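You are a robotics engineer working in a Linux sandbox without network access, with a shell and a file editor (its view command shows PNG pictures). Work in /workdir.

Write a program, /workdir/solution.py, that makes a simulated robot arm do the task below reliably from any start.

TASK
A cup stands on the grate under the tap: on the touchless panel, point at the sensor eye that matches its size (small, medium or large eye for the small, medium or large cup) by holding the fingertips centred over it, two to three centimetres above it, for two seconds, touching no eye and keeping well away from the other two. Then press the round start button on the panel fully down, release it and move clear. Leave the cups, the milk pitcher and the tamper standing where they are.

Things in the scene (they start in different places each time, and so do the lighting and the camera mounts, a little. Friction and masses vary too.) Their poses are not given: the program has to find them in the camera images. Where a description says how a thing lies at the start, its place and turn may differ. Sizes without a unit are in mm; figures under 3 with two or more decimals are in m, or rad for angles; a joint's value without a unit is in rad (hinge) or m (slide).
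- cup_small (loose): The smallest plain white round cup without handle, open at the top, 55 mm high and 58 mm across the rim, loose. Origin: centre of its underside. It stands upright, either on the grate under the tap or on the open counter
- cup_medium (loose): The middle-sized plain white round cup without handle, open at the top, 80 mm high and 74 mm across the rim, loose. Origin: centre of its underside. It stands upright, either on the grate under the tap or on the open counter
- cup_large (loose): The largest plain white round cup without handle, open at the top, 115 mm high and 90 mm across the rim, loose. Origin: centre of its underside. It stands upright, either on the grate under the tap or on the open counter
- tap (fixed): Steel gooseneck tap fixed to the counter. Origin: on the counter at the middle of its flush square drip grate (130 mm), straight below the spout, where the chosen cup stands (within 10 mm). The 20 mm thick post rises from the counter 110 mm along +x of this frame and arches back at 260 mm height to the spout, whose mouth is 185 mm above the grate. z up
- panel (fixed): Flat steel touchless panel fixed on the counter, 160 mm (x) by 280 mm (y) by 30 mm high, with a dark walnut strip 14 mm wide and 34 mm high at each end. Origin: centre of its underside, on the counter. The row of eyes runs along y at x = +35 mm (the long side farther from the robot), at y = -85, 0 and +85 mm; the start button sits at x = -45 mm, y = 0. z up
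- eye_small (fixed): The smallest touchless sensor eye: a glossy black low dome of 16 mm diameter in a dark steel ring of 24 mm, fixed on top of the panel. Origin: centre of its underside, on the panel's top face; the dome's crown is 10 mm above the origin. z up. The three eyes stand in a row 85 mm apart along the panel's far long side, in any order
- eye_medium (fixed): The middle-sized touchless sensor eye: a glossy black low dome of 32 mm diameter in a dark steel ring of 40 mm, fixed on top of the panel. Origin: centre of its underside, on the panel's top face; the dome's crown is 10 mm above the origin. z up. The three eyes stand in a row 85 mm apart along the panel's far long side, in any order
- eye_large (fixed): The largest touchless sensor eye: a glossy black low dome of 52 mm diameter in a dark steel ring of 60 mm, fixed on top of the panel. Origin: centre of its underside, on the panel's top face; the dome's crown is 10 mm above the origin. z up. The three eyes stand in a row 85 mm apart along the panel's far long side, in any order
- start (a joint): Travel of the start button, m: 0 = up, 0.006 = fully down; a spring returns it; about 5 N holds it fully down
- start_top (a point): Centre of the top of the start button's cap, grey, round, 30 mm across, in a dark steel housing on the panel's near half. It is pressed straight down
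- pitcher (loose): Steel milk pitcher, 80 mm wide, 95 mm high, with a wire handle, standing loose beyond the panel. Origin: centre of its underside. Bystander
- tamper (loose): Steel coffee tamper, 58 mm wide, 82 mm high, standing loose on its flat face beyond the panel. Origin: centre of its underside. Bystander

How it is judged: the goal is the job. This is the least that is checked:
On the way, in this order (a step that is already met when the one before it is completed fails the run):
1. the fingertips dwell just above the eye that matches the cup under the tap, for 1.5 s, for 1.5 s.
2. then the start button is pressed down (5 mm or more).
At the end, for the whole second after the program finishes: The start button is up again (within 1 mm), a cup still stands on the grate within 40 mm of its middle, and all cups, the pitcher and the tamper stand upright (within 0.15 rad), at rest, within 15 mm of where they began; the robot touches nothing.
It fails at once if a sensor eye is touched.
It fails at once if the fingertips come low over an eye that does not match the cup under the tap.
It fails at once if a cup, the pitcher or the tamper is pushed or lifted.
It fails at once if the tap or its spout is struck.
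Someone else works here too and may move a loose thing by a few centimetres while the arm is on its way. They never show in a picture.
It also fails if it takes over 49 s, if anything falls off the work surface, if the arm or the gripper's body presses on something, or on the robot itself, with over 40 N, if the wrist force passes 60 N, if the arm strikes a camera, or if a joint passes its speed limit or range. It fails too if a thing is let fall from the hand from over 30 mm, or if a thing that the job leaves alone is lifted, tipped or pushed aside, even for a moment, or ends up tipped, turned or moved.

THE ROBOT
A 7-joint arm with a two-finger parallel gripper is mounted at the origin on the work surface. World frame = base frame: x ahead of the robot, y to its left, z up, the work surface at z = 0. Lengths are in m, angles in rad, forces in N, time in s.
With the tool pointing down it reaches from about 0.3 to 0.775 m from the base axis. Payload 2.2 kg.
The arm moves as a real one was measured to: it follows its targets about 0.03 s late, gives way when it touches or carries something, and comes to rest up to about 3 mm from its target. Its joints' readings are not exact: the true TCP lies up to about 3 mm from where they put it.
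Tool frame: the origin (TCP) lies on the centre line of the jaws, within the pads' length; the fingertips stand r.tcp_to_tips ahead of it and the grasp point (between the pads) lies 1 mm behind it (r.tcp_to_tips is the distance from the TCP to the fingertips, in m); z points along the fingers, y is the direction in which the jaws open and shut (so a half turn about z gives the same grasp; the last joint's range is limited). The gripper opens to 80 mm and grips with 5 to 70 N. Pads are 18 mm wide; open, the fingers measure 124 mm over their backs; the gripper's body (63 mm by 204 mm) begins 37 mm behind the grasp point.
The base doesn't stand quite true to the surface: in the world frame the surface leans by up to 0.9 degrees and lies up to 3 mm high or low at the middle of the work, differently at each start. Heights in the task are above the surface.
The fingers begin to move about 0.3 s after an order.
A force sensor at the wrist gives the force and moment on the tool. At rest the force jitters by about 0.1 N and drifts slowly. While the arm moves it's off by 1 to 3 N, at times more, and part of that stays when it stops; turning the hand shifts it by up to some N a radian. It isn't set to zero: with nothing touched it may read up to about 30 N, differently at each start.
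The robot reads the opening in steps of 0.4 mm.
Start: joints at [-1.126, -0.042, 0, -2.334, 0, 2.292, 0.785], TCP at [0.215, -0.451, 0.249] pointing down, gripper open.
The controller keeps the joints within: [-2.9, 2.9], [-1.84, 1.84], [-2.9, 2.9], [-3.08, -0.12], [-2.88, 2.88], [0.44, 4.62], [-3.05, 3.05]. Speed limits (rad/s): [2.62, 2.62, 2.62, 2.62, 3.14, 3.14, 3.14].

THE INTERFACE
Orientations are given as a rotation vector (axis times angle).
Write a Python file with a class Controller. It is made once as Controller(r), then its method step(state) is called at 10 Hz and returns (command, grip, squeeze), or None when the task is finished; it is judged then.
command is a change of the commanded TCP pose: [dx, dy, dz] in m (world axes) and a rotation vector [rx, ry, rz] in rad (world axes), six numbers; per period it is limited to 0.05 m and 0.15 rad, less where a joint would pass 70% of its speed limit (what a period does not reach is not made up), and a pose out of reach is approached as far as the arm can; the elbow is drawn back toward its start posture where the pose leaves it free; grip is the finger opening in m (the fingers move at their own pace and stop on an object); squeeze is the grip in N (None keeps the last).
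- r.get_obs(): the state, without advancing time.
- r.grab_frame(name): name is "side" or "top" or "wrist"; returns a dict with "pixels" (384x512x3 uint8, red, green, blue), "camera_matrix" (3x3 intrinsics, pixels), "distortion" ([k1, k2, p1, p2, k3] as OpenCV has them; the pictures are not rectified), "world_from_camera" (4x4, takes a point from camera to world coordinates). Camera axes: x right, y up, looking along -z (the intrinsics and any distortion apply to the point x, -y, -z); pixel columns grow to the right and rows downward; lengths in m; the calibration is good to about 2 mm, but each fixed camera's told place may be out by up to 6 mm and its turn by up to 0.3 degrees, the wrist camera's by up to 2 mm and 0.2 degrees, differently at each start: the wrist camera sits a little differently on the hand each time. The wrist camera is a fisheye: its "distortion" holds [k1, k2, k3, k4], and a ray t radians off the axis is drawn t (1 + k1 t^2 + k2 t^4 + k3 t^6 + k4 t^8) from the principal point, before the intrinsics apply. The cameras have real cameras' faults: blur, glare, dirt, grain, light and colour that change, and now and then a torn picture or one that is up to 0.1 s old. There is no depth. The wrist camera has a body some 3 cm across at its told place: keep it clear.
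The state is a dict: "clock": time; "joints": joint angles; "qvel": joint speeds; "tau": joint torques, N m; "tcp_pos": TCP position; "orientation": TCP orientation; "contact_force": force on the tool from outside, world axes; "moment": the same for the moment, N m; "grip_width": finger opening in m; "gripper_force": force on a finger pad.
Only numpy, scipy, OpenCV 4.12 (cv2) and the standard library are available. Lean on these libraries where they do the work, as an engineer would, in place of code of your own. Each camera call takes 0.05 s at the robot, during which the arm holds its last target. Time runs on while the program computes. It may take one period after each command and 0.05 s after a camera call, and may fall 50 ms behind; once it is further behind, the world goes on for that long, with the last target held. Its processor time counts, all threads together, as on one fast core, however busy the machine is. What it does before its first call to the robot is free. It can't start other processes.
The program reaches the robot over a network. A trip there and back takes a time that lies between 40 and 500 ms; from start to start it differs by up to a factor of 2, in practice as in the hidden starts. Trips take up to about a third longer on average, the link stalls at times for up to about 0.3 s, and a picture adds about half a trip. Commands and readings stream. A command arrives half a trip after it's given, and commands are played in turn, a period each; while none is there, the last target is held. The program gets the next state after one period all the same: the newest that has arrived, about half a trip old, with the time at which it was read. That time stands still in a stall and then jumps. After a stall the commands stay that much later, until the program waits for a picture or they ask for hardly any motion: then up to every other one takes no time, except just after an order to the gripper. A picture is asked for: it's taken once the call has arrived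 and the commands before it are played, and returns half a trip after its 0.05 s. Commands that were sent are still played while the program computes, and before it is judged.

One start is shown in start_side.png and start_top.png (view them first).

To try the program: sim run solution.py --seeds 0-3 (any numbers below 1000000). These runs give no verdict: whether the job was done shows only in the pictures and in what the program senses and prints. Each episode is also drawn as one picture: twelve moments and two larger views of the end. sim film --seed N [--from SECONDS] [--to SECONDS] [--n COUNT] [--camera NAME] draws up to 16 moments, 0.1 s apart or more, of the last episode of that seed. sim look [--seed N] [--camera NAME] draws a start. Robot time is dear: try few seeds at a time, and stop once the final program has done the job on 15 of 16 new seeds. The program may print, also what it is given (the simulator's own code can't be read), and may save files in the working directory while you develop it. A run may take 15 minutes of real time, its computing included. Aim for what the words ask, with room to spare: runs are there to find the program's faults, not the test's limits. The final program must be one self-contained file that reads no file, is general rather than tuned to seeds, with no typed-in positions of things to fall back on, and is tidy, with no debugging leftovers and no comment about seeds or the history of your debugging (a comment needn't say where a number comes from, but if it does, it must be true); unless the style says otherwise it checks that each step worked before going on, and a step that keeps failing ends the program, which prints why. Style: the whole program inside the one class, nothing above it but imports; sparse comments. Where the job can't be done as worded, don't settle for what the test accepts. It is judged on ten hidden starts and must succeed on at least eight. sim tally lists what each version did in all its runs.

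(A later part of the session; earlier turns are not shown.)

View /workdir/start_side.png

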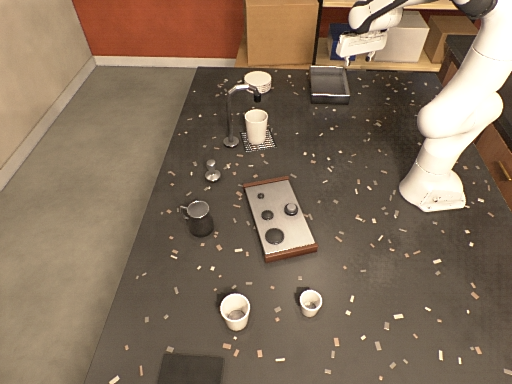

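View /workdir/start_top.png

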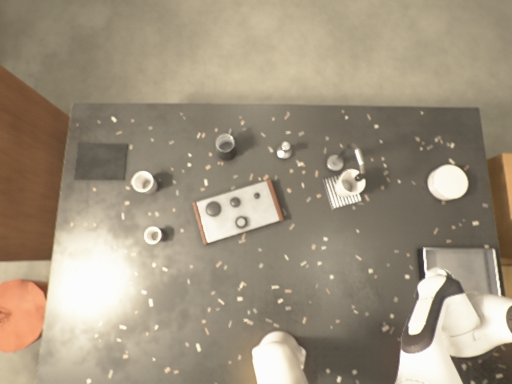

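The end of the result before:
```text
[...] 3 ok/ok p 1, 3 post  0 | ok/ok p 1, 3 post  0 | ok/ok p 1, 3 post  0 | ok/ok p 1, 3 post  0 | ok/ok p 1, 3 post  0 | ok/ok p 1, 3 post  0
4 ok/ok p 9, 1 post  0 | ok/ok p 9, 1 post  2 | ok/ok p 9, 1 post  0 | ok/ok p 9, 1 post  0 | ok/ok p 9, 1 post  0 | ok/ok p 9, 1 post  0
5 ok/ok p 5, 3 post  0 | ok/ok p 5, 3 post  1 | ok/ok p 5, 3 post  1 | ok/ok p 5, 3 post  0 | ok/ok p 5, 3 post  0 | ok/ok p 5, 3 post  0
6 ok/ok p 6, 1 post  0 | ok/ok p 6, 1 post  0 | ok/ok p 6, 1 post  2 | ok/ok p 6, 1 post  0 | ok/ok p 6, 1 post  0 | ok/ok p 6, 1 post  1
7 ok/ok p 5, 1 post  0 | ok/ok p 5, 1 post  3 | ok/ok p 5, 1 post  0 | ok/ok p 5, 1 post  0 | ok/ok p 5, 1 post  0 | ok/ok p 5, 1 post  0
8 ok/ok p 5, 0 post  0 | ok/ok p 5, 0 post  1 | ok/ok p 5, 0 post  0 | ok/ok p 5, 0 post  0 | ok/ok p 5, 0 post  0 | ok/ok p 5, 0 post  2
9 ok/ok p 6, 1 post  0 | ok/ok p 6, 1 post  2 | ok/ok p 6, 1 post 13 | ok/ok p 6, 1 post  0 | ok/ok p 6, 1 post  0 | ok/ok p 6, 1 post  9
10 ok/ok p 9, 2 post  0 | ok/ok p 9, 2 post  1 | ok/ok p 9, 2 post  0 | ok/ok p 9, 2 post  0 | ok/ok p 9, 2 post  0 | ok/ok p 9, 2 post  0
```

```bash
cd /workdir; sed -i "s/\"\"\"The panel's pose and the order of its eyes, with the hand inside the panel's outline.\"\"\"/\"\"\"The panel's pose and the order of its eyes, from the wrist camera straight above it.\"\"\"/" solution.py; sed -n 1,260p solution.py; awk 'length>120' solution.py; sim run solution.py --seeds 100-103
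```

```text
import itertools

import cv2
import numpy as np
from scipy.ndimage import maximum_filter
from scipy.optimize import least_squares
from scipy.spatial.transform import Rotation


class Controller:
    """Finds the cup under the tap, points at the matching eye, then presses start.

    Every picture is rectified onto the counter plane, where a level outline at any height
    is only shifted and scaled; the known shapes are matched to its edges there.
    """

    class Abort(Exception):
        pass

    SIZES = ("small", "medium", "large")
    CUP_RADIUS = (0.029, 0.037, 0.045)
    CUP_HEIGHT = (0.055, 0.080, 0.115)
    CUP_TAPER = 0.72
    GRATE_HALF, GRATE_PITCH = 0.065, 0.013
    POST_OFFSET, FOOT_RADIUS, TAP_HEIGHT = 0.110, 0.032, 0.27
    PANEL_HALF, PANEL_TOP, PANEL_BEVEL = (0.080, 0.140), 0.030, 0.003
    EYE_X, EYE_Y, EYE_HEIGHT = 0.035, (-0.085, 0.0, 0.085), 0.010
    RING_RADIUS = (0.012, 0.020, 0.030)
    BUTTON_X = -0.045
    REACH = 0.80

    # Boxes (centre, half size) that the gripper's body and the camera take up in plan; x along the tool's.
    HAND_BOXES = (((0, 0), (0.032, 0.102)), ((0, 0), (0.05, 0.05)), ((0.06, -0.024), (0.04, 0.025)))
    BODY_ABOVE_TIPS = 0.046
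    TRAVEL_Z, LOOK_Z, BUTTON_APPROACH_Z = 0.32, 0.15, 0.070
    HOVER, DWELL = 0.025, 2.2
    PRESS_FORCE, BUMP_FORCE = 9.0, 25.0
    PERIOD, TRIES = 0.1, 3

    def __init__(self, r):
        self.r = r
        self.job = self.run()

    def step(self, state):
        self.state = state
        try:
            return next(self.job), 0.0, 20.0
        except StopIteration:
            return None
        except self.Abort as reason:
            print("stopped:", reason)
            return None

    # ---- the job ----

    def run(self):
        self.target = self.tips()
        self.attitude = Rotation.from_rotvec(self.state["orientation"])
        self.out_of_view = np.r_[self.target[:2], self.TRAVEL_Z]
        scene = yield from self.attempt(self.survey, "the cups, the tap and the panel could not be made out")
        yield from self.move(self.out_of_view, None)
        yield from self.attempt(self.confirm_cup, "the cup under the tap could not be confirmed", scene)
        for height in (self.TRAVEL_Z, self.LOOK_Z):
            yield from self.attempt(self.locate_panel, "the panel's eyes could not be located", scene, height)
        print(f"pointing at the {self.SIZES[scene['size']]} eye")
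        yield from self.point(scene)
        yield from self.attempt(self.press, "the start button did not go fully down", scene["pose"])
        print("start pressed and released")

    def attempt(self, action, failure, *args):
        for trial in range(self.TRIES):
            result = yield from action(trial, *args)
            if result:
                return result
        raise self.Abort(failure)

    def survey(self, trial):
        """Cups, tap and panel, roughly, from the two fixed cameras."""
        yield np.zeros(6)
        frames = [self.photograph(name, 3) for name in ("side", "top")]
        middle, half = (self.REACH / 2, 0), self.REACH
        views = [self.rectify(frame, middle, half, 0.002, 0.002) for frame in frames]
        trio = self.find_cups(views)
        cups = np.array([cup["place"] for cup in trio])
        size = int(np.argmax([cup["bars"] for cup in trio]))
        heading = trio[size]["heading"]

        places = self.grid(middle, half, 0.012)
        coarse = [self.rectify(frame, middle, half, 0.004, 0.005) for frame in frames]
        panel, panel_score = self.search_panel(coarse, places[self.in_reach(places)],
                                               np.radians(np.arange(-66, 67, 6)), 0.025)
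        rings = sum(self.ring_table(view, self.polish_panel(view, panel)) for view in views)
        if min(cup["score"] for cup in trio) < 0.4 or panel_score < 0.45:
            return None
        size_scores = np.mean([self.size_scores(view, cups[size], 0.012)[0] for view in views], axis=0)
        return dict(cups=cups, size=size, size_scores=size_scores, heading=heading,
                    post=self.find_post(views, cups[size], heading), panel=panel, rings=rings)

    def confirm_cup(self, trial, scene):
        """From beside the spout, the wrist camera must see the grate and agree on the cup's size."""
        if trial == self.TRIES - 1:
            yield from self.move(self.out_of_view, None)
            scene.update((yield from self.survey(trial)) or {})
        size, heading = scene["size"], scene["heading"]
        cup = scene["cups"][size]
        side = np.sign(self.turn(scene["panel"][:2] - cup, -heading)[1])
        offset = ((-0.02, 0.18 * side), (-0.05, 0.11 * side), (0.0, 0.15 * side))[trial]
        spot = cup + self.turn(offset, heading)
        spot *= min(1, 0.70 / np.linalg.norm(spot))
        yield from self.move(np.r_[spot, self.TRAVEL_Z], heading)
        yield from self.settle()
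        view = self.rectify(self.photograph("wrist", 2), cup, 0.3, 0.001, 0.0012)
        scores, places = self.size_scores(view, cup, 0.05)
        if scores[size] > 0.6:
            scene["cups"][size] = places[size]
        bars, _ = self.grate_bars([view], cup[None])
        return bars[0] > 3.5 and np.argmax(scores + scene["size_scores"]) == size

    def locate_panel(self, trial, scene, height):
        """The panel's pose and the order of its eyes, from the wrist camera straight above it."""
        panel = scene["panel"]
        offset = np.multiply(((-0.02, 0.02), (-0.01, -0.02), (-0.025, 0.035))[trial], height / self.LOOK_Z)
        yield from self.move(np.r_[panel[:2] + self.turn(offset, panel[2]), height + 0.02 * trial], panel[2])
        yield from self.settle()
        frame = self.photograph("wrist", 3)
        soft, sharp = (self.rectify(frame, panel, 0.25, cell, cell) for cell in (0.002, 0.0008))
        rough = self.polish_panel(soft, panel)
        rings = scene["rings"] + self.ring_table(soft, rough)
        order, lead = self.eye_order(rings)
        pose, agreeing = self.fit_panel(sharp, rough, order)
        if lead < 0.8 or agreeing < 0.55 or abs(pose[2]) > 0.015:
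            return False
        scene.update(panel=pose[[0, 1, 3]], rings=rings, order=order, pose=pose)
        return True

    def point(self, scene):
        slot = scene["order"].index(scene["size"])
        hover = self.on_panel(scene["pose"], [self.EYE_X, self.EYE_Y[slot],
                                              self.PANEL_TOP + self.EYE_HEIGHT + self.HOVER])
        above = np.r_[hover[:2], self.LOOK_Z]
        yaw = self.clearest_yaw(scene, hover)
        yield from self.move(self.target, yaw)
        yield from self.move(above, yaw)
        yield from self.move(hover, yaw, speed=0.08)
        yield from self.attempt(self.dwell, "the fingertips would not hold still over the eye", hover)
        yield from self.move(above, yaw)
        yield from self.move(np.r_[self.button(scene["pose"])[:2], self.LOOK_Z], yaw)

    def dwell(self, trial, hover):
        yield from self.trim(hover)
        start = self.state["clock"]
        while self.state["clock"] < start + self.DWELL:
            if np.linalg.norm(self.tips() - hover) > 0.002 or self.state["grip_width"] > 0.004:
                return False
            yield np.zeros(6)
        return True

    def clearest_yaw(self, scene, hover):
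        """The least turn of the hand that leaves room around the tap and tall cups, even if one is moved."""
        body_z = hover[2] - scene["pose"][2] + self.BODY_ABOVE_TIPS
        tall = [(cup, radius) for cup, radius, height in zip(scene["cups"], self.CUP_RADIUS, self.CUP_HEIGHT)
                if height > body_z - 0.02]
        tall += [(place, 0.02) for place in np.linspace(scene["cups"][scene["size"]], scene["post"], 5)]

        def room(yaw):
            return min(np.linalg.norm(np.maximum(np.abs(self.turn(place - hover[:2], -yaw) - centre) - half, 0))
                       - radius for place, radius in tall for centre, half in self.HAND_BOXES)

        bearing = np.arctan2(hover[1], hover[0])
        yaws = [yaw for yaw in scene["panel"][2] + np.radians([0, 30, -30, 60, -60, 90, -90])
                if abs(yaw - bearing) < 2.0]
        best = max(yaws, key=lambda yaw: min(room(yaw), 0.08))
        if room(best) < 0.01:
            raise self.Abort("there is no room for the hand over the eye")
        return best

    def button(self, pose):
        return self.on_panel(pose, [self.BUTTON_X, 0, self.BUTTON_APPROACH_Z])

    def press(self, trial, pose):
        """Feel down until the button bottoms out, then release it and rise clear."""
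        start = self.button(pose)
        clear = np.r_[start[:2], self.LOOK_Z]
        yield from self.move(clear, pose[3])
        yield from self.move(start, pose[3], speed=0.1)
        yield from self.trim(start)
        rest = yield from self.mean_force()
        face = self.on_panel(pose, [self.BUTTON_X, 0, self.PANEL_TOP])[2]
        last_free, load = self.tips()[2], 0.0
        while load < self.PRESS_FORCE and self.target[2] > face:
            yield from self.advance([0, 0, -0.0007 if load < 2 else -0.0004])
            load = self.state["contact_force"][2] - rest
            if load < 0.8:
                last_free = self.tips()[2]
        load = (yield from self.mean_force()) - rest
        bottom = self.tips()[2]
        yield from self.move(start, pose[3], speed=0.04)
        yield from self.move(clear, pose[3])
        yield from self.settle()
        print(f"start button gave {1000 * (last_free - bottom):.1f} mm under {load:.1f} N, "
              f"to {1000 * (bottom - face):.1f} mm above the panel")
        return load > 0.8 * self.PRESS_FORCE and last_free - bottom > 0.0045

    # ---- motion ----

    def tips(self):
        return self.state["tcp_pos"] + Rotation.from_rotvec(self.state["orientation"]).apply(
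            [0, 0, self.r.tcp_to_tips])

    def advance(self, shift, spin=(0, 0, 0)):
        self.target = self.target + shift
        self.attitude = Rotation.from_rotvec(spin) * self.attitude
        yield np.r_[shift, spin]

    def move(self, goal, yaw, speed=0.2):
        """Ease the fingertips along a line, pointing down; a yaw of None keeps the attitude."""
        attitude = self.attitude if yaw is None else Rotation.from_euler("xz", [np.pi, yaw])
        shift, spin = goal - self.target, (attitude * self.attitude.inv()).as_rotvec()
        duration = max(np.linalg.norm(shift) / speed, np.linalg.norm(spin) / 0.8)
        if duration < 1e-4:
            return
        count = int(duration / self.PERIOD) + 2
        shares = np.sin(np.pi * (np.arange(count) + 0.5) / count)
        force = np.array(self.state["contact_force"])
        for share in shares / shares.sum():
            yield from self.advance(shift * share, spin * share)
            if shift[2] < 0.005 and np.linalg.norm(self.state["contact_force"] - force) > self.BUMP_FORCE:
                for _ in range(5):
                    yield from self.advance(-shift / max(count, 5), -spin / max(count, 5))
                raise self.Abort("the hand bumped into something")

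    def settle(self):
        """Wait for fresh readings that show the arm at rest by its target."""
        still = 0
        for _ in range(40):
            clock, tips = self.state["clock"], self.tips()
            yield np.zeros(6)
            if self.state["clock"] > clock:
                resting = np.linalg.norm(self.tips() - tips) < 0.0004
                still = still + 1 if resting and np.linalg.norm(self.tips() - self.target) < 0.006 else 0
            if still == 2:
                return
        raise self.Abort("the arm did not reach its target")

    def trim(self, goal):
        """Take out what is left between the resting fingertips and the goal."""
        yield from self.settle()
        for _ in range(2):
            error = goal - self.tips()
            if np.linalg.norm(error) < 0.0008:
                return
            yield from self.advance(error)
            yield from self.wait(0.4)
            yield from self.settle()

    def wait(self, seconds):
        end = self.state["clock"] + seconds
        while self.state["clock"] < end:
            yield np.zeros(6)

seed 100: ran (28.07 s, 1.55 s of it while the program computed)
  peaks (forces smoothed over 0.04 s; joint_speed as a share of its limit): {'wrist_N': 10.78, 'joint_speed': 0.38}
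  printed:
    pointing at the small eye
    start button gave 6.8 mm under 10.2 N, to 15.1 mm above the panel
    start pressed and released
seed 101: ran (31.32 s, 3.29 s of it while the program computed)
  peaks (forces smoothed over 0.04 s; joint_speed as a share of its limit): {'wrist_N': 11.24, 'joint_speed': 0.26}
  printed:
    pointing at the large eye
    start button gave 6.6 mm under 10.6 N, to 15.3 mm above the panel
    start pressed and released
seed 102: ran (29.96 s, 1.59 s of it while the program computed)
  peaks (forces smoothed over 0.04 s; joint_speed as a share of its limit): {'wrist_N': 12.01, 'joint_speed': 0.27}
  printed:
    pointing at the large eye
    start button gave 6.8 mm under 10.9 N, to 18.0 mm above the panel
    start pressed and released
seed 103: ran (29.04 s, 1.57 s of it while the program computed)
  peaks (forces smoothed over 0.04 s; joint_speed as a share of its limit): {'wrist_N': 10.66, 'joint_speed': 0.26}
  printed:
    pointing at the large eye
    start button gave 6.7 mm under 10.0 N, to 15.7 mm above the panel
    start pressed and released
seed 100 drawn, picture: /workdir/pics/film_24_100.png
seed 101 drawn, picture: /workdir/pics/film_24_101.png
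seed 102 drawn, picture: /workdir/pics/film_24_102.png
seed 103 drawn, picture: /workdir/pics/film_24_103.png
4 run
```

```bash
cd /workdir; sim film --seed 100 --from 6 --to 18 --n 9 --camera wrist;  sim film --seed 102 --from 6 --to 18 --n 9 --camera wrist; python3 -c "
import cv2,glob
for f in glob.glob('pics/part*'): print(f,cv2.imread(f).shape)"
```

```text
picture: /workdir/pics/part_1_100.png
picture: /workdir/pics/part_2_102.png
pics/part_0_3.png (600, 1200, 3)
pics/part_2_102.png (900, 1200, 3)
pics/part_1_100.png (900, 1200, 3)
```

View /workdir/pics/part_1_100.png

View /workdir/pics/part_2_102.png

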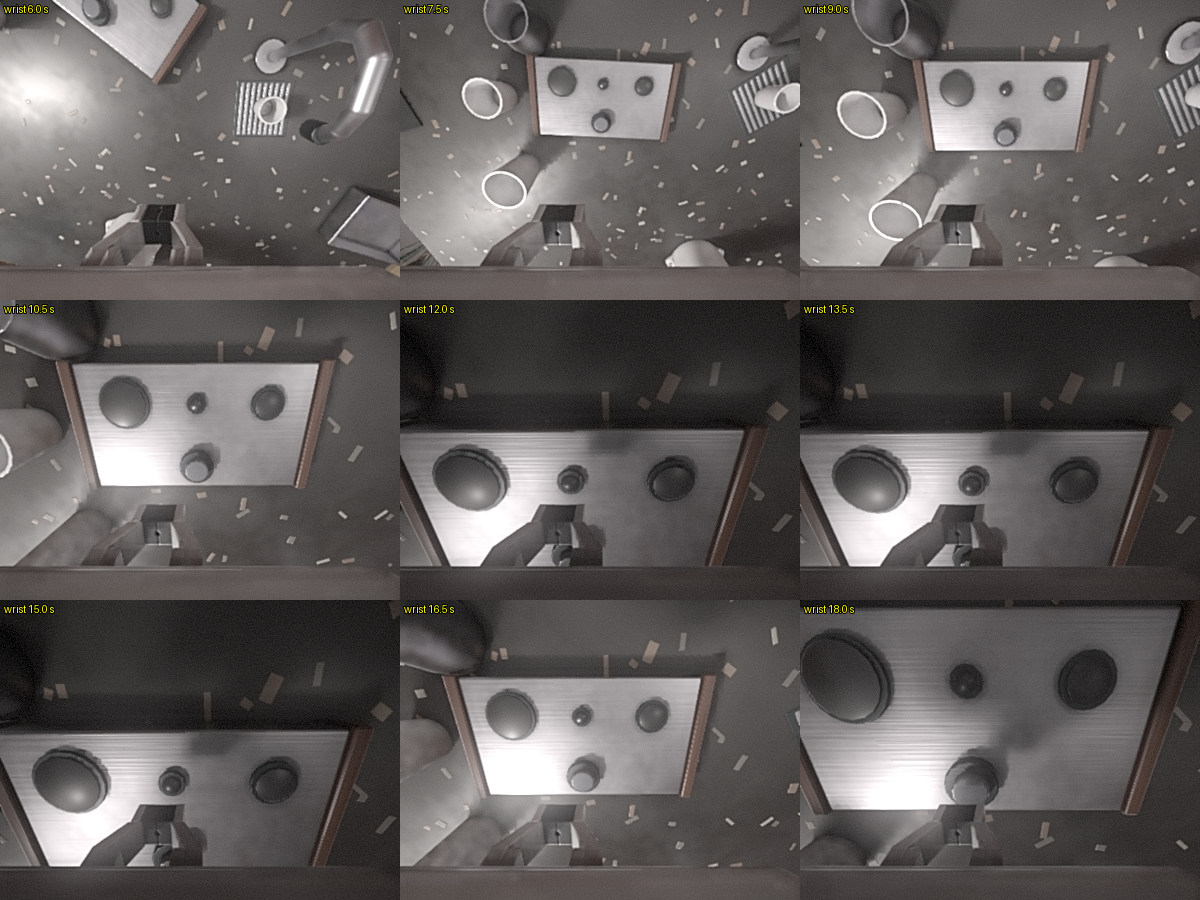

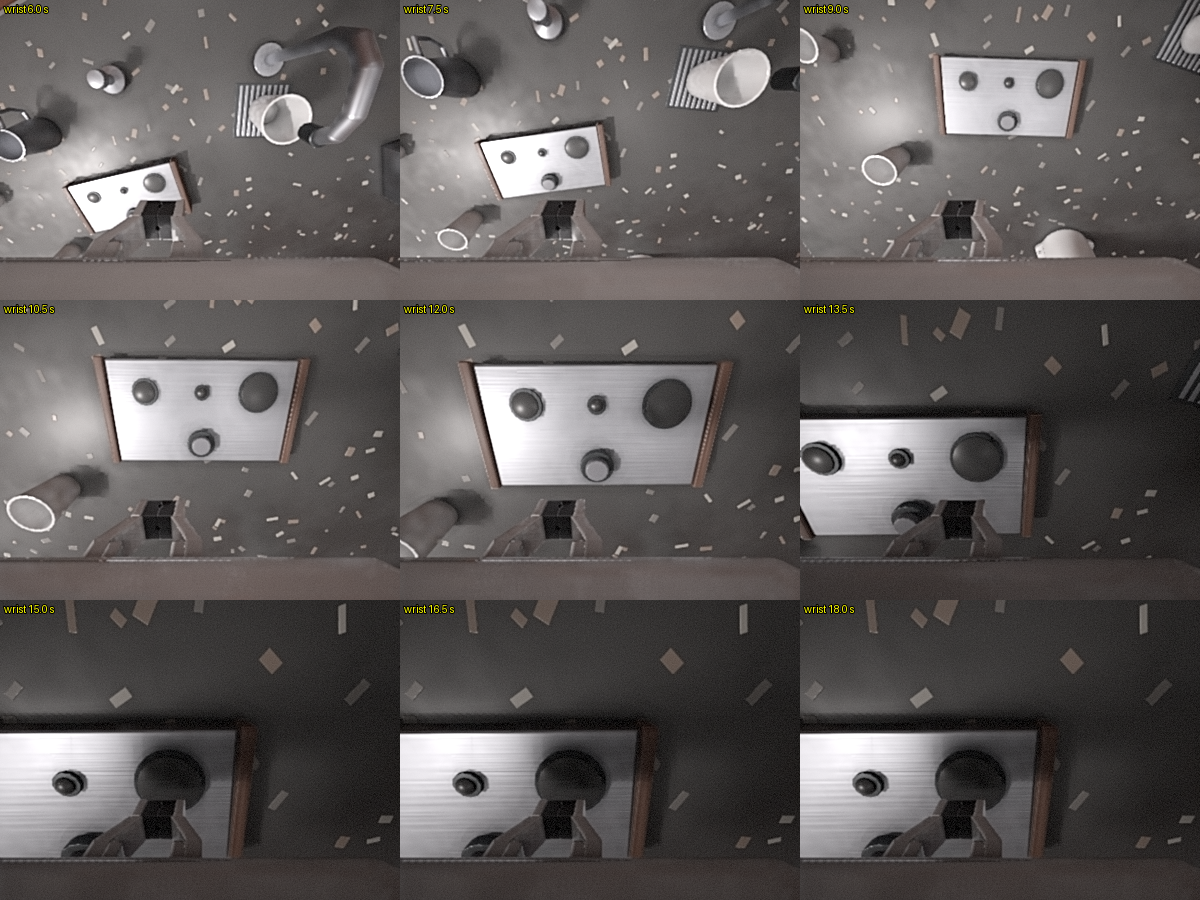

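```bash
cd /workdir; python3 - <<'E'
s=open('solution.py').read()
s=s.replace("TRAVEL_Z, LOOK_Z, BUTTON_APPROACH_Z = 0.32, 0.15, 0.070","TRAVEL_Z, LOOK_Z, BUTTON_APPROACH_Z = TAP_HEIGHT + 0.05, 0.15, 0.070")
s=s.replace("0.025, 2.2","0.025, 2.0")
s=s.replace("# Boxes (centre, half size) that the gripper's body and the camera take up in plan; x along the tool's.","# Gripper body, wrist and camera seen from above at zero yaw, as boxes (centre, half size).")
open('solution.py','w').write(s)
E
sed -n 260,500p solution.py; sim run solution.py --seeds 200-203 | grep -v drawn; sim run solution.py --seeds 204-207 | grep -v drawn
```

```text

    def mean_force(self):
        readings = []
        for _ in range(4):
            yield np.zeros(6)
            readings.append(self.state["contact_force"][2])
        return np.mean(readings)

    # ---- pictures ----

    def photograph(self, name, count):
        """Several pictures merged, against grain and torn frames."""
        frames = [self.r.grab_frame(name) for _ in range(count)]
        grey = np.median([frame["pixels"].mean(axis=2) for frame in frames], axis=0)
        return dict(frames[-1], grey=grey.astype(np.float32))

    @staticmethod
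    def project(frame, points):
        pose, matrix, lens = frame["world_from_camera"], frame["camera_matrix"], frame["distortion"]
        local = (points - pose[:3, 3]) @ pose[:3, :3] * [1, -1, -1]
        ahead = local[:, 2] > 0.4 * np.linalg.norm(local, axis=1)
        local[~ahead] = [2, 2, 1]
        model = cv2.fisheye if len(lens) == 4 else cv2
        pixels = model.projectPoints(local[:, None], np.zeros(3), np.zeros(3), matrix, lens)[0][:, 0]
        pixels[~ahead] = -1e3
        return pixels

    def rectify(self, frame, centre, half, cell, blur):
        """The picture on the plane z = 0 (columns along x, rows along y), with its edge field."""
        nodes = 2 * int(half / cell / 8) + 3
        count = 8 * nodes
        axis = (np.arange(nodes) - (nodes - 1) / 2) * 8 * cell
        x, y = np.meshgrid(centre[0] + axis, centre[1] + axis)
        lookup = self.project(frame, np.c_[x.ravel(), y.ravel(), np.zeros(x.size)])
        lookup = cv2.resize(lookup.reshape(nodes, nodes, 2).astype(np.float32), (count, count))
        grey = cv2.remap(frame["grey"], lookup, None, cv2.INTER_CUBIC, borderMode=cv2.BORDER_REPLICATE)
        height, width = frame["grey"].shape
        seen = np.all((lookup > 1) & (lookup < [width - 2, height - 2]), axis=2)
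        smooth = cv2.GaussianBlur(grey, (0, 0), blur / cell)
        slope = np.dstack(np.gradient(smooth)[::-1]) * seen[..., None]
        size = np.linalg.norm(slope, axis=2, keepdims=True)
        floor = 4 * np.median(size[seen]) + 1e-3 if seen.any() else 1.0
        return dict(grey=grey, slope=slope, edges=(slope / np.hypot(size, floor)).astype(np.float32),
                    origin=np.asarray(centre[:2]) - (count - 1) / 2 * cell, cell=cell,
                    camera=frame["world_from_camera"][:3, 3])

    @staticmethod
    def flatten(view, xy, z):
        """Where a point at height z shows on the rectified plane."""
        camera = view["camera"]
        return camera[:2] + (xy - camera[:2]) * (camera[2] / (camera[2] - np.asarray(z)))[..., None]

    @staticmethod
    def sample(view, layer, xy):
        lookup = ((xy - view["origin"]) / view["cell"]).astype(np.float32)
        return cv2.remap(view[layer], lookup, None, cv2.INTER_LINEAR)

    def trust(self, views, places):
        """Each view's share of the vote at each place: next to none where glare has washed it out."""
        weights = []
        for view in views:
            grey = view["grey"]
            usable = cv2.blur((grey < 0.93 * np.percentile(grey, 99.5)).astype(np.float32),
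                              (round(0.2 / view["cell"]),) * 2)
            column, row = ((places - view["origin"]) / view["cell"]).astype(int).clip(0, len(grey) - 1).T
            weights.append(usable[row, column] ** 2 + 0.02)
        return weights / np.sum(weights, axis=0)

    def match(self, view, xy, normals):
        """Mean agreement of each row of outline points with edges that brighten along the normals."""
        return np.einsum("...i,...i", self.sample(view, "edges", xy), normals).mean(axis=-1)

    @staticmethod
    def unit(angle):
        return np.stack([np.cos(angle), np.sin(angle)], axis=-1)

    def circle(self, count):
        return self.unit(np.arange(count) * 2 * np.pi / count)

    @staticmethod
    def turn(xy, yaw):
        return np.asarray(xy) @ np.array([[np.cos(yaw), np.sin(yaw)], [-np.sin(yaw), np.cos(yaw)]])

    @staticmethod
    def grid(centre, half, step):
        axis = np.arange(-round(half / step), round(half / step) + 1) * step
        return np.stack(np.meshgrid(centre[0] + axis, centre[1] + axis), axis=-1).reshape(-1, 2)

    def in_reach(self, places):
        distance = np.linalg.norm(places, axis=1)
        return (distance > 0.25) & (distance < self.REACH + 0.05) & (places[:, 0] > 0.15)

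    # ---- cups and tap ----

    def cup_scores(self, view, places, size):
        """Match of a cup's silhouette, the hull of its base and rim, at each place."""
        height, camera_z = self.CUP_HEIGHT[size], view["camera"][2]
        base, rim = places[:, None], self.flatten(view, places, height)[:, None]
        r_base = self.CUP_RADIUS[size] * self.CUP_TAPER
        r_rim = self.CUP_RADIUS[size] * camera_z / (camera_z - height)
        lean = rim - base
        heading = np.arctan2(lean[..., 1], lean[..., 0])
        tangent = np.arccos(np.clip((r_base - r_rim) / (np.linalg.norm(lean, axis=-1) + 1e-9), -1, 1))
        # Sides that do not show collapse onto the rim.
        shows = (tangent < np.pi)[..., None]
        base, r_base = np.where(shows, base, rim), np.where(shows, r_base, r_rim)
        on_rim, on_base, on_side = np.linspace(-1, 1, 20), np.linspace(-0.7, 0.7, 6), [0.25, 0.5, 0.75]
        angles = np.hstack([tangent * on_rim, np.pi + (np.pi - tangent) * on_base,
                            tangent * np.repeat([1, -1], 3)])
        level = np.r_[np.ones(20), np.zeros(6), on_side, on_side][:, None]
        outward = self.unit(heading + angles)
        outline = base + level * (rim - base) + (r_base + level * (r_rim - r_base)) * outward
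        return self.match(view, outline, -outward)

    def size_scores(self, view, cup, span):
        """The best match of each size of cup near a place, and where it is."""
        places = self.grid(cup, span, 0.002)
        scores = np.array([self.cup_scores(view, places, size) for size in range(3)])
        return scores.max(axis=1), places[scores.argmax(axis=1)]

    def find_cups(self, views):
        """The small, medium and large cup: the best three that stand apart, one of them on the grate."""
        places = self.grid((self.REACH / 2, 0), self.REACH * 0.9, 0.005)
        side = round(np.sqrt(len(places)))
        inside = self.in_reach(places)
        shares = self.trust(views, places)
        options = []
        for size in range(3):
            total = np.zeros((side, side))
            for view, share in zip(views, shares):
                scores = np.zeros(len(places))
                scores[inside] = self.cup_scores(view, places[inside], size)
                scores = scores.reshape(side, side)
                # The cameras disagree by a few millimetres, so each may use a neighbouring place.
                total += share.reshape(side, side) * (0.9 * maximum_filter(scores, 3) + 0.1 * scores)
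            peaks = np.flatnonzero(total == maximum_filter(total, 9))
            peaks = peaks[np.argsort(-total.flat[peaks])[:8]]
            options.append([dict(place=places[i], score=total.flat[i], bars=bars, heading=heading)
                            for i, bars, heading in zip(peaks, *self.grate_bars(views, places[peaks]))])
        apart = [trio for trio in itertools.product(*options)
                 if all(np.linalg.norm(a["place"] - b["place"]) > 0.06 for a, b in itertools.combinations(trio, 2))]
        return max(apart, key=lambda trio: sum(cup["score"] for cup in trio)
                   + 0.2 * min(max(cup["bars"] for cup in trio), 4.0))

    def grate_bars(self, views, places):
        """How strongly the grate's bars show around each place, and their direction."""
        offsets = self.grid((0, 0), self.GRATE_HALF + 0.01, 0.002)
        side = round(np.sqrt(len(offsets)))
        headings = np.radians(np.arange(-90, 90, 2))
        waves = np.exp(2j * np.pi / self.GRATE_PITCH * (offsets @ self.unit(headings + np.pi / 2).T))
        strength = 0
        for view, share in zip(views, self.trust(views, places)):
            patches = [self.sample(view, "grey", (place + offsets).reshape(side, side, 2)) for place in places]
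            detail = np.array([(patch - cv2.GaussianBlur(patch, (0, 0), 3)).ravel() for patch in patches])
            amplitude = np.abs(detail @ waves)
            strength += share[:, None] * amplitude / (amplitude.mean(axis=1, keepdims=True) + 1e-6)
        return strength.max(axis=1), headings[strength.argmax(axis=1)]

    def find_post(self, views, cup, heading):
        """The tap's foot lies along the bars, on one side of the grate or the other."""
        places = np.vstack([self.grid(cup + sign * self.POST_OFFSET * self.unit(heading), 0.04, 0.003)
                            for sign in (1, -1)])
        ring = self.circle(32)
        scores = sum(self.match(view, self.flatten(view, places[:, None] + self.FOOT_RADIUS * ring, 0.008), -ring)
                     for view in views)
        return places[scores.argmax()]

    # ---- panel ----

    def border_outline(self, spacing):
        """The edge of the bright face: inside the bevel, except at the far side, whose bevel shows bright."""
        half_x, half_y = np.subtract(self.PANEL_HALF, self.PANEL_BEVEL)
        points, normals = [], []
        for sign, side_x in ((1, self.PANEL_HALF[0] - 0.001), (-1, -half_x)):
            for y in np.linspace(-half_y + 0.01, half_y - 0.01, round(2 * half_y / spacing)):
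                points.append((side_x, y))
                normals.append((-sign, 0))
            for x in np.linspace(-half_x + 0.01, half_x - 0.01, round(2 * half_x / spacing)):
                points.append((x, sign * half_y))
                normals.append((0, -sign))
        return np.array(points), np.array(normals, float)

    def ring_outline(self, slot, size, count):
        ring = self.circle(count)
        return [self.EYE_X, self.EYE_Y[slot]] + self.RING_RADIUS[size] * ring, ring

    def outline_scores(self, view, outline, places, yaw, z):
        points, normals = outline
        xy = self.flatten(view, places[:, None] + self.turn(points, yaw), z)
        return self.match(view, xy, self.turn(normals, yaw))

    def search_panel(self, views, places, yaws, spacing):
        """Best (x, y, yaw) of the panel's bright face, and its score."""
        outline = self.border_outline(spacing)
        scores = np.array([sum(self.outline_scores(view, outline, places, yaw, self.PANEL_TOP) for view in views)
                           for yaw in yaws])
        i, j = np.unravel_index(scores.argmax(), scores.shape)
        return np.r_[places[j], yaws[i]], scores.max() / len(views)

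    def polish_panel(self, view, panel):
        """The pose near a rough one at which the border and a ring at every slot match best."""
        places, yaws = self.grid(panel, 0.026, 0.002), panel[2] + np.radians(np.arange(-6, 7))

        def score(outline, yaw):
            return self.outline_scores(view, outline, places, yaw, self.PANEL_TOP)

        border = self.border_outline(0.02)
        rings = [[self.ring_outline(slot, size, 12) for size in range(3)] for slot in range(3)]
        scores = np.array([3 * score(border, yaw)
                           + sum(np.max([score(ring, yaw) for ring in slot], axis=0) for slot in rings)
                           for yaw in yaws])
        i, j = np.unravel_index(scores.argmax(), scores.shape)
        return np.r_[places[j], yaws[i]]

    def ring_table(self, view, panel):
        """Match of each ring size (columns) at each slot (rows)."""
        places = self.grid(panel, 0.003, 0.001)
        return np.array([[self.outline_scores(view, self.ring_outline(slot, size, 32), places, panel[2],
                                              self.PANEL_TOP + 0.002).max()
                          for size in range(3)] for slot in range(3)])

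    @staticmethod
    def eye_order(table):
        """The size at each slot, and its lead over the next best order."""
        ranked = sorted(((table[range(3), order].sum(), order) for order in itertools.permutations(range(3))),
                        reverse=True)
        return ranked[0][1], ranked[0][0] - ranked[1][0]

    @staticmethod
    def on_panel(pose, points):
        """Panel points in the world; pose is x, y, z, yaw and two small tilts."""
        return pose[:3] + Rotation.from_euler("zxy", pose[3:6]).apply(points)

    def fit_panel(self, view, panel, order):
        """Full pose from the border and ring edges; also the share of edge points that agree."""
        outlines = [self.border_outline(0.005)] + [self.ring_outline(slot, size, 60 + 20 * size)
                                                   for slot, size in enumerate(order)]
        heights = np.concatenate([np.full(len(points), self.PANEL_TOP + (0.002 if i else 0))
                                  for i, (points, _) in enumerate(outlines)])
        points = np.c_[np.vstack([points for points, _ in outlines]), heights]
        normals = np.vstack([normals for _, normals in outlines])
seed 200: ran (28.08 s, 1.27 s of it while the program computed)
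  peaks (forces smoothed over 0.04 s; joint_speed as a share of its limit): {'wrist_N': 11.08, 'joint_speed': 0.4}
  printed:
    pointing at the large eye
    start button gave 6.5 mm under 10.3 N, to 17.8 mm above the panel
    start pressed and released
seed 201: ran (28.27 s, 1.18 s of it while the program computed)
  peaks (forces smoothed over 0.04 s; joint_speed as a share of its limit): {'wrist_N': 12.49, 'joint_speed': 0.31}
  printed:
    pointing at the large eye
    start button gave 6.7 mm under 11.2 N, to 17.0 mm above the panel
    start pressed and released
seed 202: ran (29.25 s, 1.72 s of it while the program computed)
  peaks (forces smoothed over 0.04 s; joint_speed as a share of its limit): {'wrist_N': 11.84, 'joint_speed': 0.29}
  printed:
    pointing at the medium eye
    start button gave 7.1 mm under 10.8 N, to 15.9 mm above the panel
    start pressed and released
seed 203: ran (27.49 s, 1.2 s of it while the program computed)
  peaks (forces smoothed over 0.04 s; joint_speed as a share of its limit): {'wrist_N': 11.49, 'joint_speed': 0.3}
  printed:
    pointing at the large eye
    start button gave 6.6 mm under 10.5 N, to 17.4 mm above the panel
    start pressed and released
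4 run
seed 204: ran (29.57 s, 1.74 s of it while the program computed)
  peaks (forces smoothed over 0.04 s; joint_speed as a share of its limit): {'wrist_N': 12.05, 'joint_speed': 0.4}
  printed:
    pointing at the medium eye
    start button gave 6.6 mm under 11.2 N, to 16.7 mm above the panel
    start pressed and released
seed 205: ran (28.27 s, 1.07 s of it while the program computed)
  peaks (forces smoothed over 0.04 s; joint_speed as a share of its limit): {'wrist_N': 12.9, 'joint_speed': 0.39}
  printed:
    pointing at the medium eye
    start button gave 6.9 mm under 11.6 N, to 15.0 mm above the panel
    start pressed and released
seed 206: ran (30.12 s, 2.8 s of it while the program computed)
  peaks (forces smoothed over 0.04 s; joint_speed as a share of its limit): {'wrist_N': 11.66, 'joint_speed': 0.38}
  printed:
    pointing at the large eye
    start button gave 6.7 mm under 11.0 N, to 16.9 mm above the panel
    start pressed and released
seed 207: ran (29.43 s, 1.95 s of it while the program computed)
  peaks (forces smoothed over 0.04 s; joint_speed as a share of its limit): {'wrist_N': 11.15, 'joint_speed': 0.33}
  printed:
    pointing at the small eye
    start button gave 6.8 mm under 10.5 N, to 16.1 mm above the panel
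    start pressed and released
4 run
```

```bash
cd /workdir; sim run solution.py --seeds 208-211 | grep -v drawn; sim run solution.py --seeds 212-215 | grep -v drawn
for s in $(seq 200 215); do sim film --seed $s --from 6 --to 17 --n 12 --camera wrist >/dev/null; done; ls pics | grep -e part -e 'film.*_2[01][0-9]' | tr '\n' ' '; sim tally
```

```text
seed 208: ran (30.93 s, 1.57 s of it while the program computed)
  peaks (forces smoothed over 0.04 s; joint_speed as a share of its limit): {'wrist_N': 11.35, 'joint_speed': 0.34}
  printed:
    pointing at the small eye
    start button gave 6.3 mm under 10.6 N, to 14.4 mm above the panel
    start pressed and released
seed 209: ran (29.66 s, 2.57 s of it while the program computed)
  peaks (forces smoothed over 0.04 s; joint_speed as a share of its limit): {'wrist_N': 11.42, 'joint_speed': 0.39}
  printed:
    pointing at the large eye
    start button gave 6.8 mm under 10.6 N, to 15.1 mm above the panel
    start pressed and released
seed 210: ran (28.03 s, 1.5 s of it while the program computed)
  peaks (forces smoothed over 0.04 s; joint_speed as a share of its limit): {'wrist_N': 12.6, 'joint_speed': 0.25}
  printed:
    pointing at the large eye
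    start button gave 6.6 mm under 11.7 N, to 16.1 mm above the panel
    start pressed and released
seed 211: ran (30.34 s, 2.32 s of it while the program computed)
  peaks (forces smoothed over 0.04 s; joint_speed as a share of its limit): {'wrist_N': 11.24, 'joint_speed': 0.26}
  printed:
    pointing at the small eye
    start button gave 6.5 mm under 10.5 N, to 15.8 mm above the panel
    start pressed and released
4 run
seed 212: ran (28.81 s, 1.37 s of it while the program computed)
  peaks (forces smoothed over 0.04 s; joint_speed as a share of its limit): {'wrist_N': 13.49, 'joint_speed': 0.29}
  printed:
    pointing at the large eye
    start button gave 6.5 mm under 12.1 N, to 15.3 mm above the panel
    start pressed and released
seed 213: ran (27.72 s, 1.25 s of it while the program computed)
  peaks (forces smoothed over 0.04 s; joint_speed as a share of its limit): {'wrist_N': 10.39, 'joint_speed': 0.3}
  printed:
    pointing at the large eye
    start button gave 6.7 mm under 9.8 N, to 15.5 mm above the panel
    start pressed and released
seed 214: ran (28.87 s, 2.48 s of it while the program computed)
  peaks (forces smoothed over 0.04 s; joint_speed as a share of its limit): {'wrist_N': 13.01, 'joint_speed': 0.27}
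  printed:
    pointing at the medium eye
    start button gave 6.9 mm under 11.9 N, to 16.0 mm above the panel
    start pressed and released
seed 215: ran (28.62 s, 3.01 s of it while the program computed)
  peaks (forces smoothed over 0.04 s; joint_speed as a share of its limit): {'wrist_N': 11.47, 'joint_speed': 0.39}
  printed:
    pointing at the medium eye
    start button gave 6.4 mm under 10.4 N, to 16.7 mm above the panel
    start pressed and released
4 run
film_28_200.png film_28_201.png film_28_202.png film_28_203.png film_32_204.png film_32_205.png film_32_206.png film_32_207.png film_36_208.png film_36_209.png film_36_210.png film_36_211.png film_40_212.png film_40_213.png film_40_214.png film_40_215.png part_0_3.png part_10_207.png part_11_208.png part_12_209.png part_13_210.png part_14_211.png part_15_212.png part_16_213.png part_17_214.png part_18_215.png part_1_100.png part_2_102.png part_3_200.png part_4_201.png part_5_202.png part_6_203.png part_7_204.png part_8_205.png part_9_206.png version 1, probe0.py: 1 runs, on seeds 0; peak wrist force 0 N, highest fall 0 mm, largest shift of a thing to be left alone 0 mm
version 2, probe1.py: 6 runs, on seeds 0-2,4-6; peak wrist force 6 N, highest fall 0 mm, largest shift of a thing to be left alone 0 mm
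version 3, dev.py: 2 runs, on seeds 0,6; peak wrist force 3 N, highest fall 0 mm, largest shift of a thing to be left alone 0 mm
version 4, dev.py: 5 runs, on seeds 0-2,4,6; peak wrist force 13 N, highest fall 0 mm, largest shift of a thing to be left alone 0 mm
version 5, dev.py: 6 runs, on seeds 3,5,7-10; peak wrist force 13 N, highest fall 0 mm, largest shift of a thing to be left alone 0 mm
version 6, solution.py: 4 runs, on seeds 100-103; peak wrist force 12 N, highest fall 0 mm, largest shift of a thing to be left alone 0 mm
version 7, solution.py as it stands: 16 runs, on seeds 200-215; peak wrist force 14 N, highest fall 0 mm, largest shift of a thing to be left alone 0 mm
```

```bash
cd /workdir; python3 -c "
import cv2,glob,numpy as np
T=[]
for s in range(200,216):
    p=cv2.imread(glob.glob(f'pics/part_*_{s}.png')[0]); f=cv2.imread(glob.glob(f'pics/film_*_{s}.png')[0])
    cols=3 if p.shape[0]>=p.shape[1]*.9 else 4; w=p.shape[1]//cols; h=w*3//4
    t=lambda i:cv2.resize(p[i//cols*h:(i//cols+1)*h,i%cols*w:(i%cols+1)*w],(280,210))
    a=cv2.resize(f[35:205,90:230],(173,210),interpolation=cv2.INTER_CUBIC); cv2.putText(a,str(s),(2,14),0,.5,(0,255,255),1)
    T.append(np.hstack([a,t(0),t(9)]))
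for k in (0,1): cv2.imwrite(f'm{k+1}.png',np.vstack([np.hstack(T[8*k+i:8*k+i+2]) for i in range(0,8,2)]))
"
```

View /workdir/m1.png

View /workdir/m2.png

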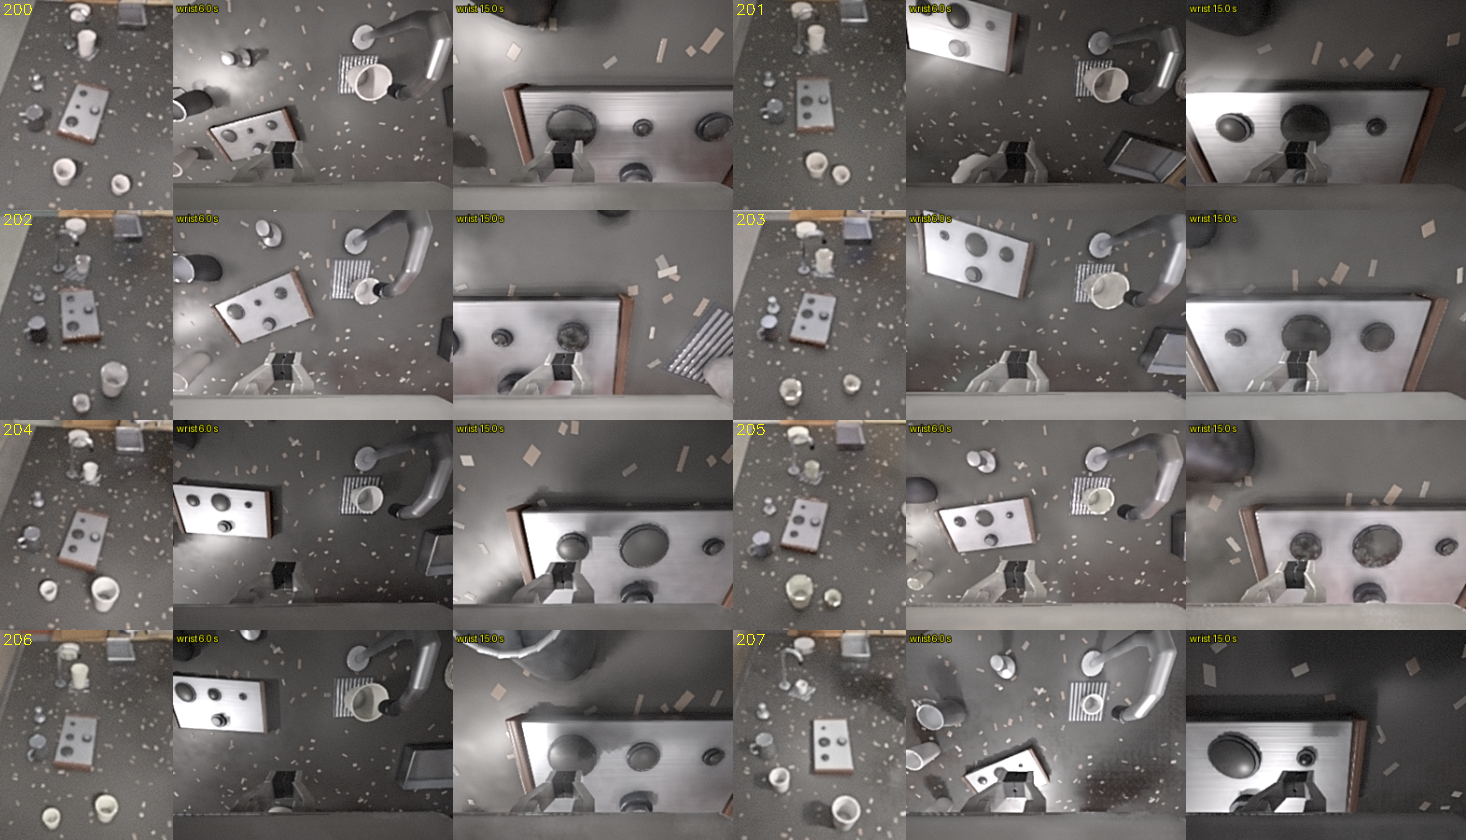

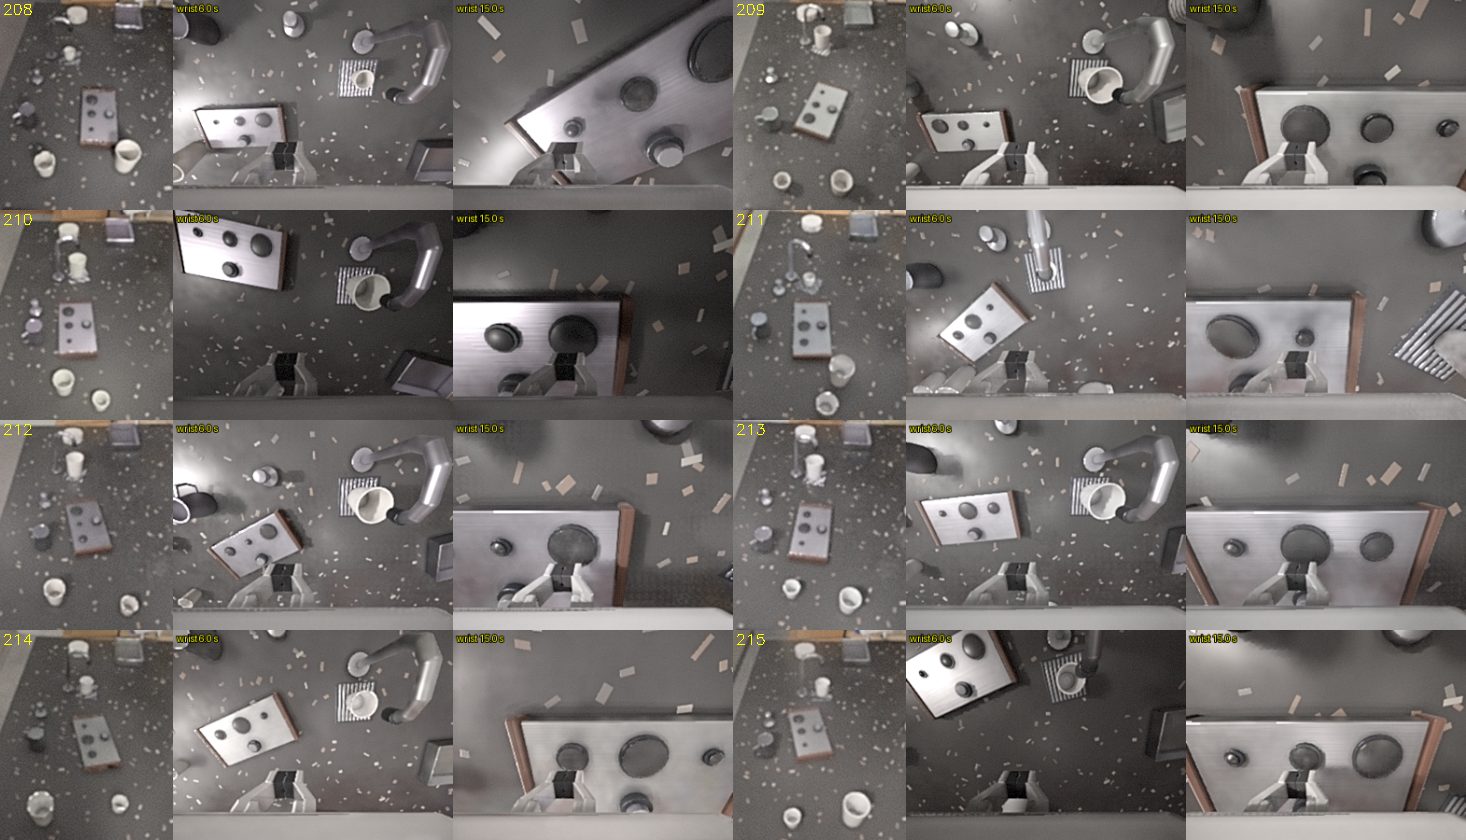

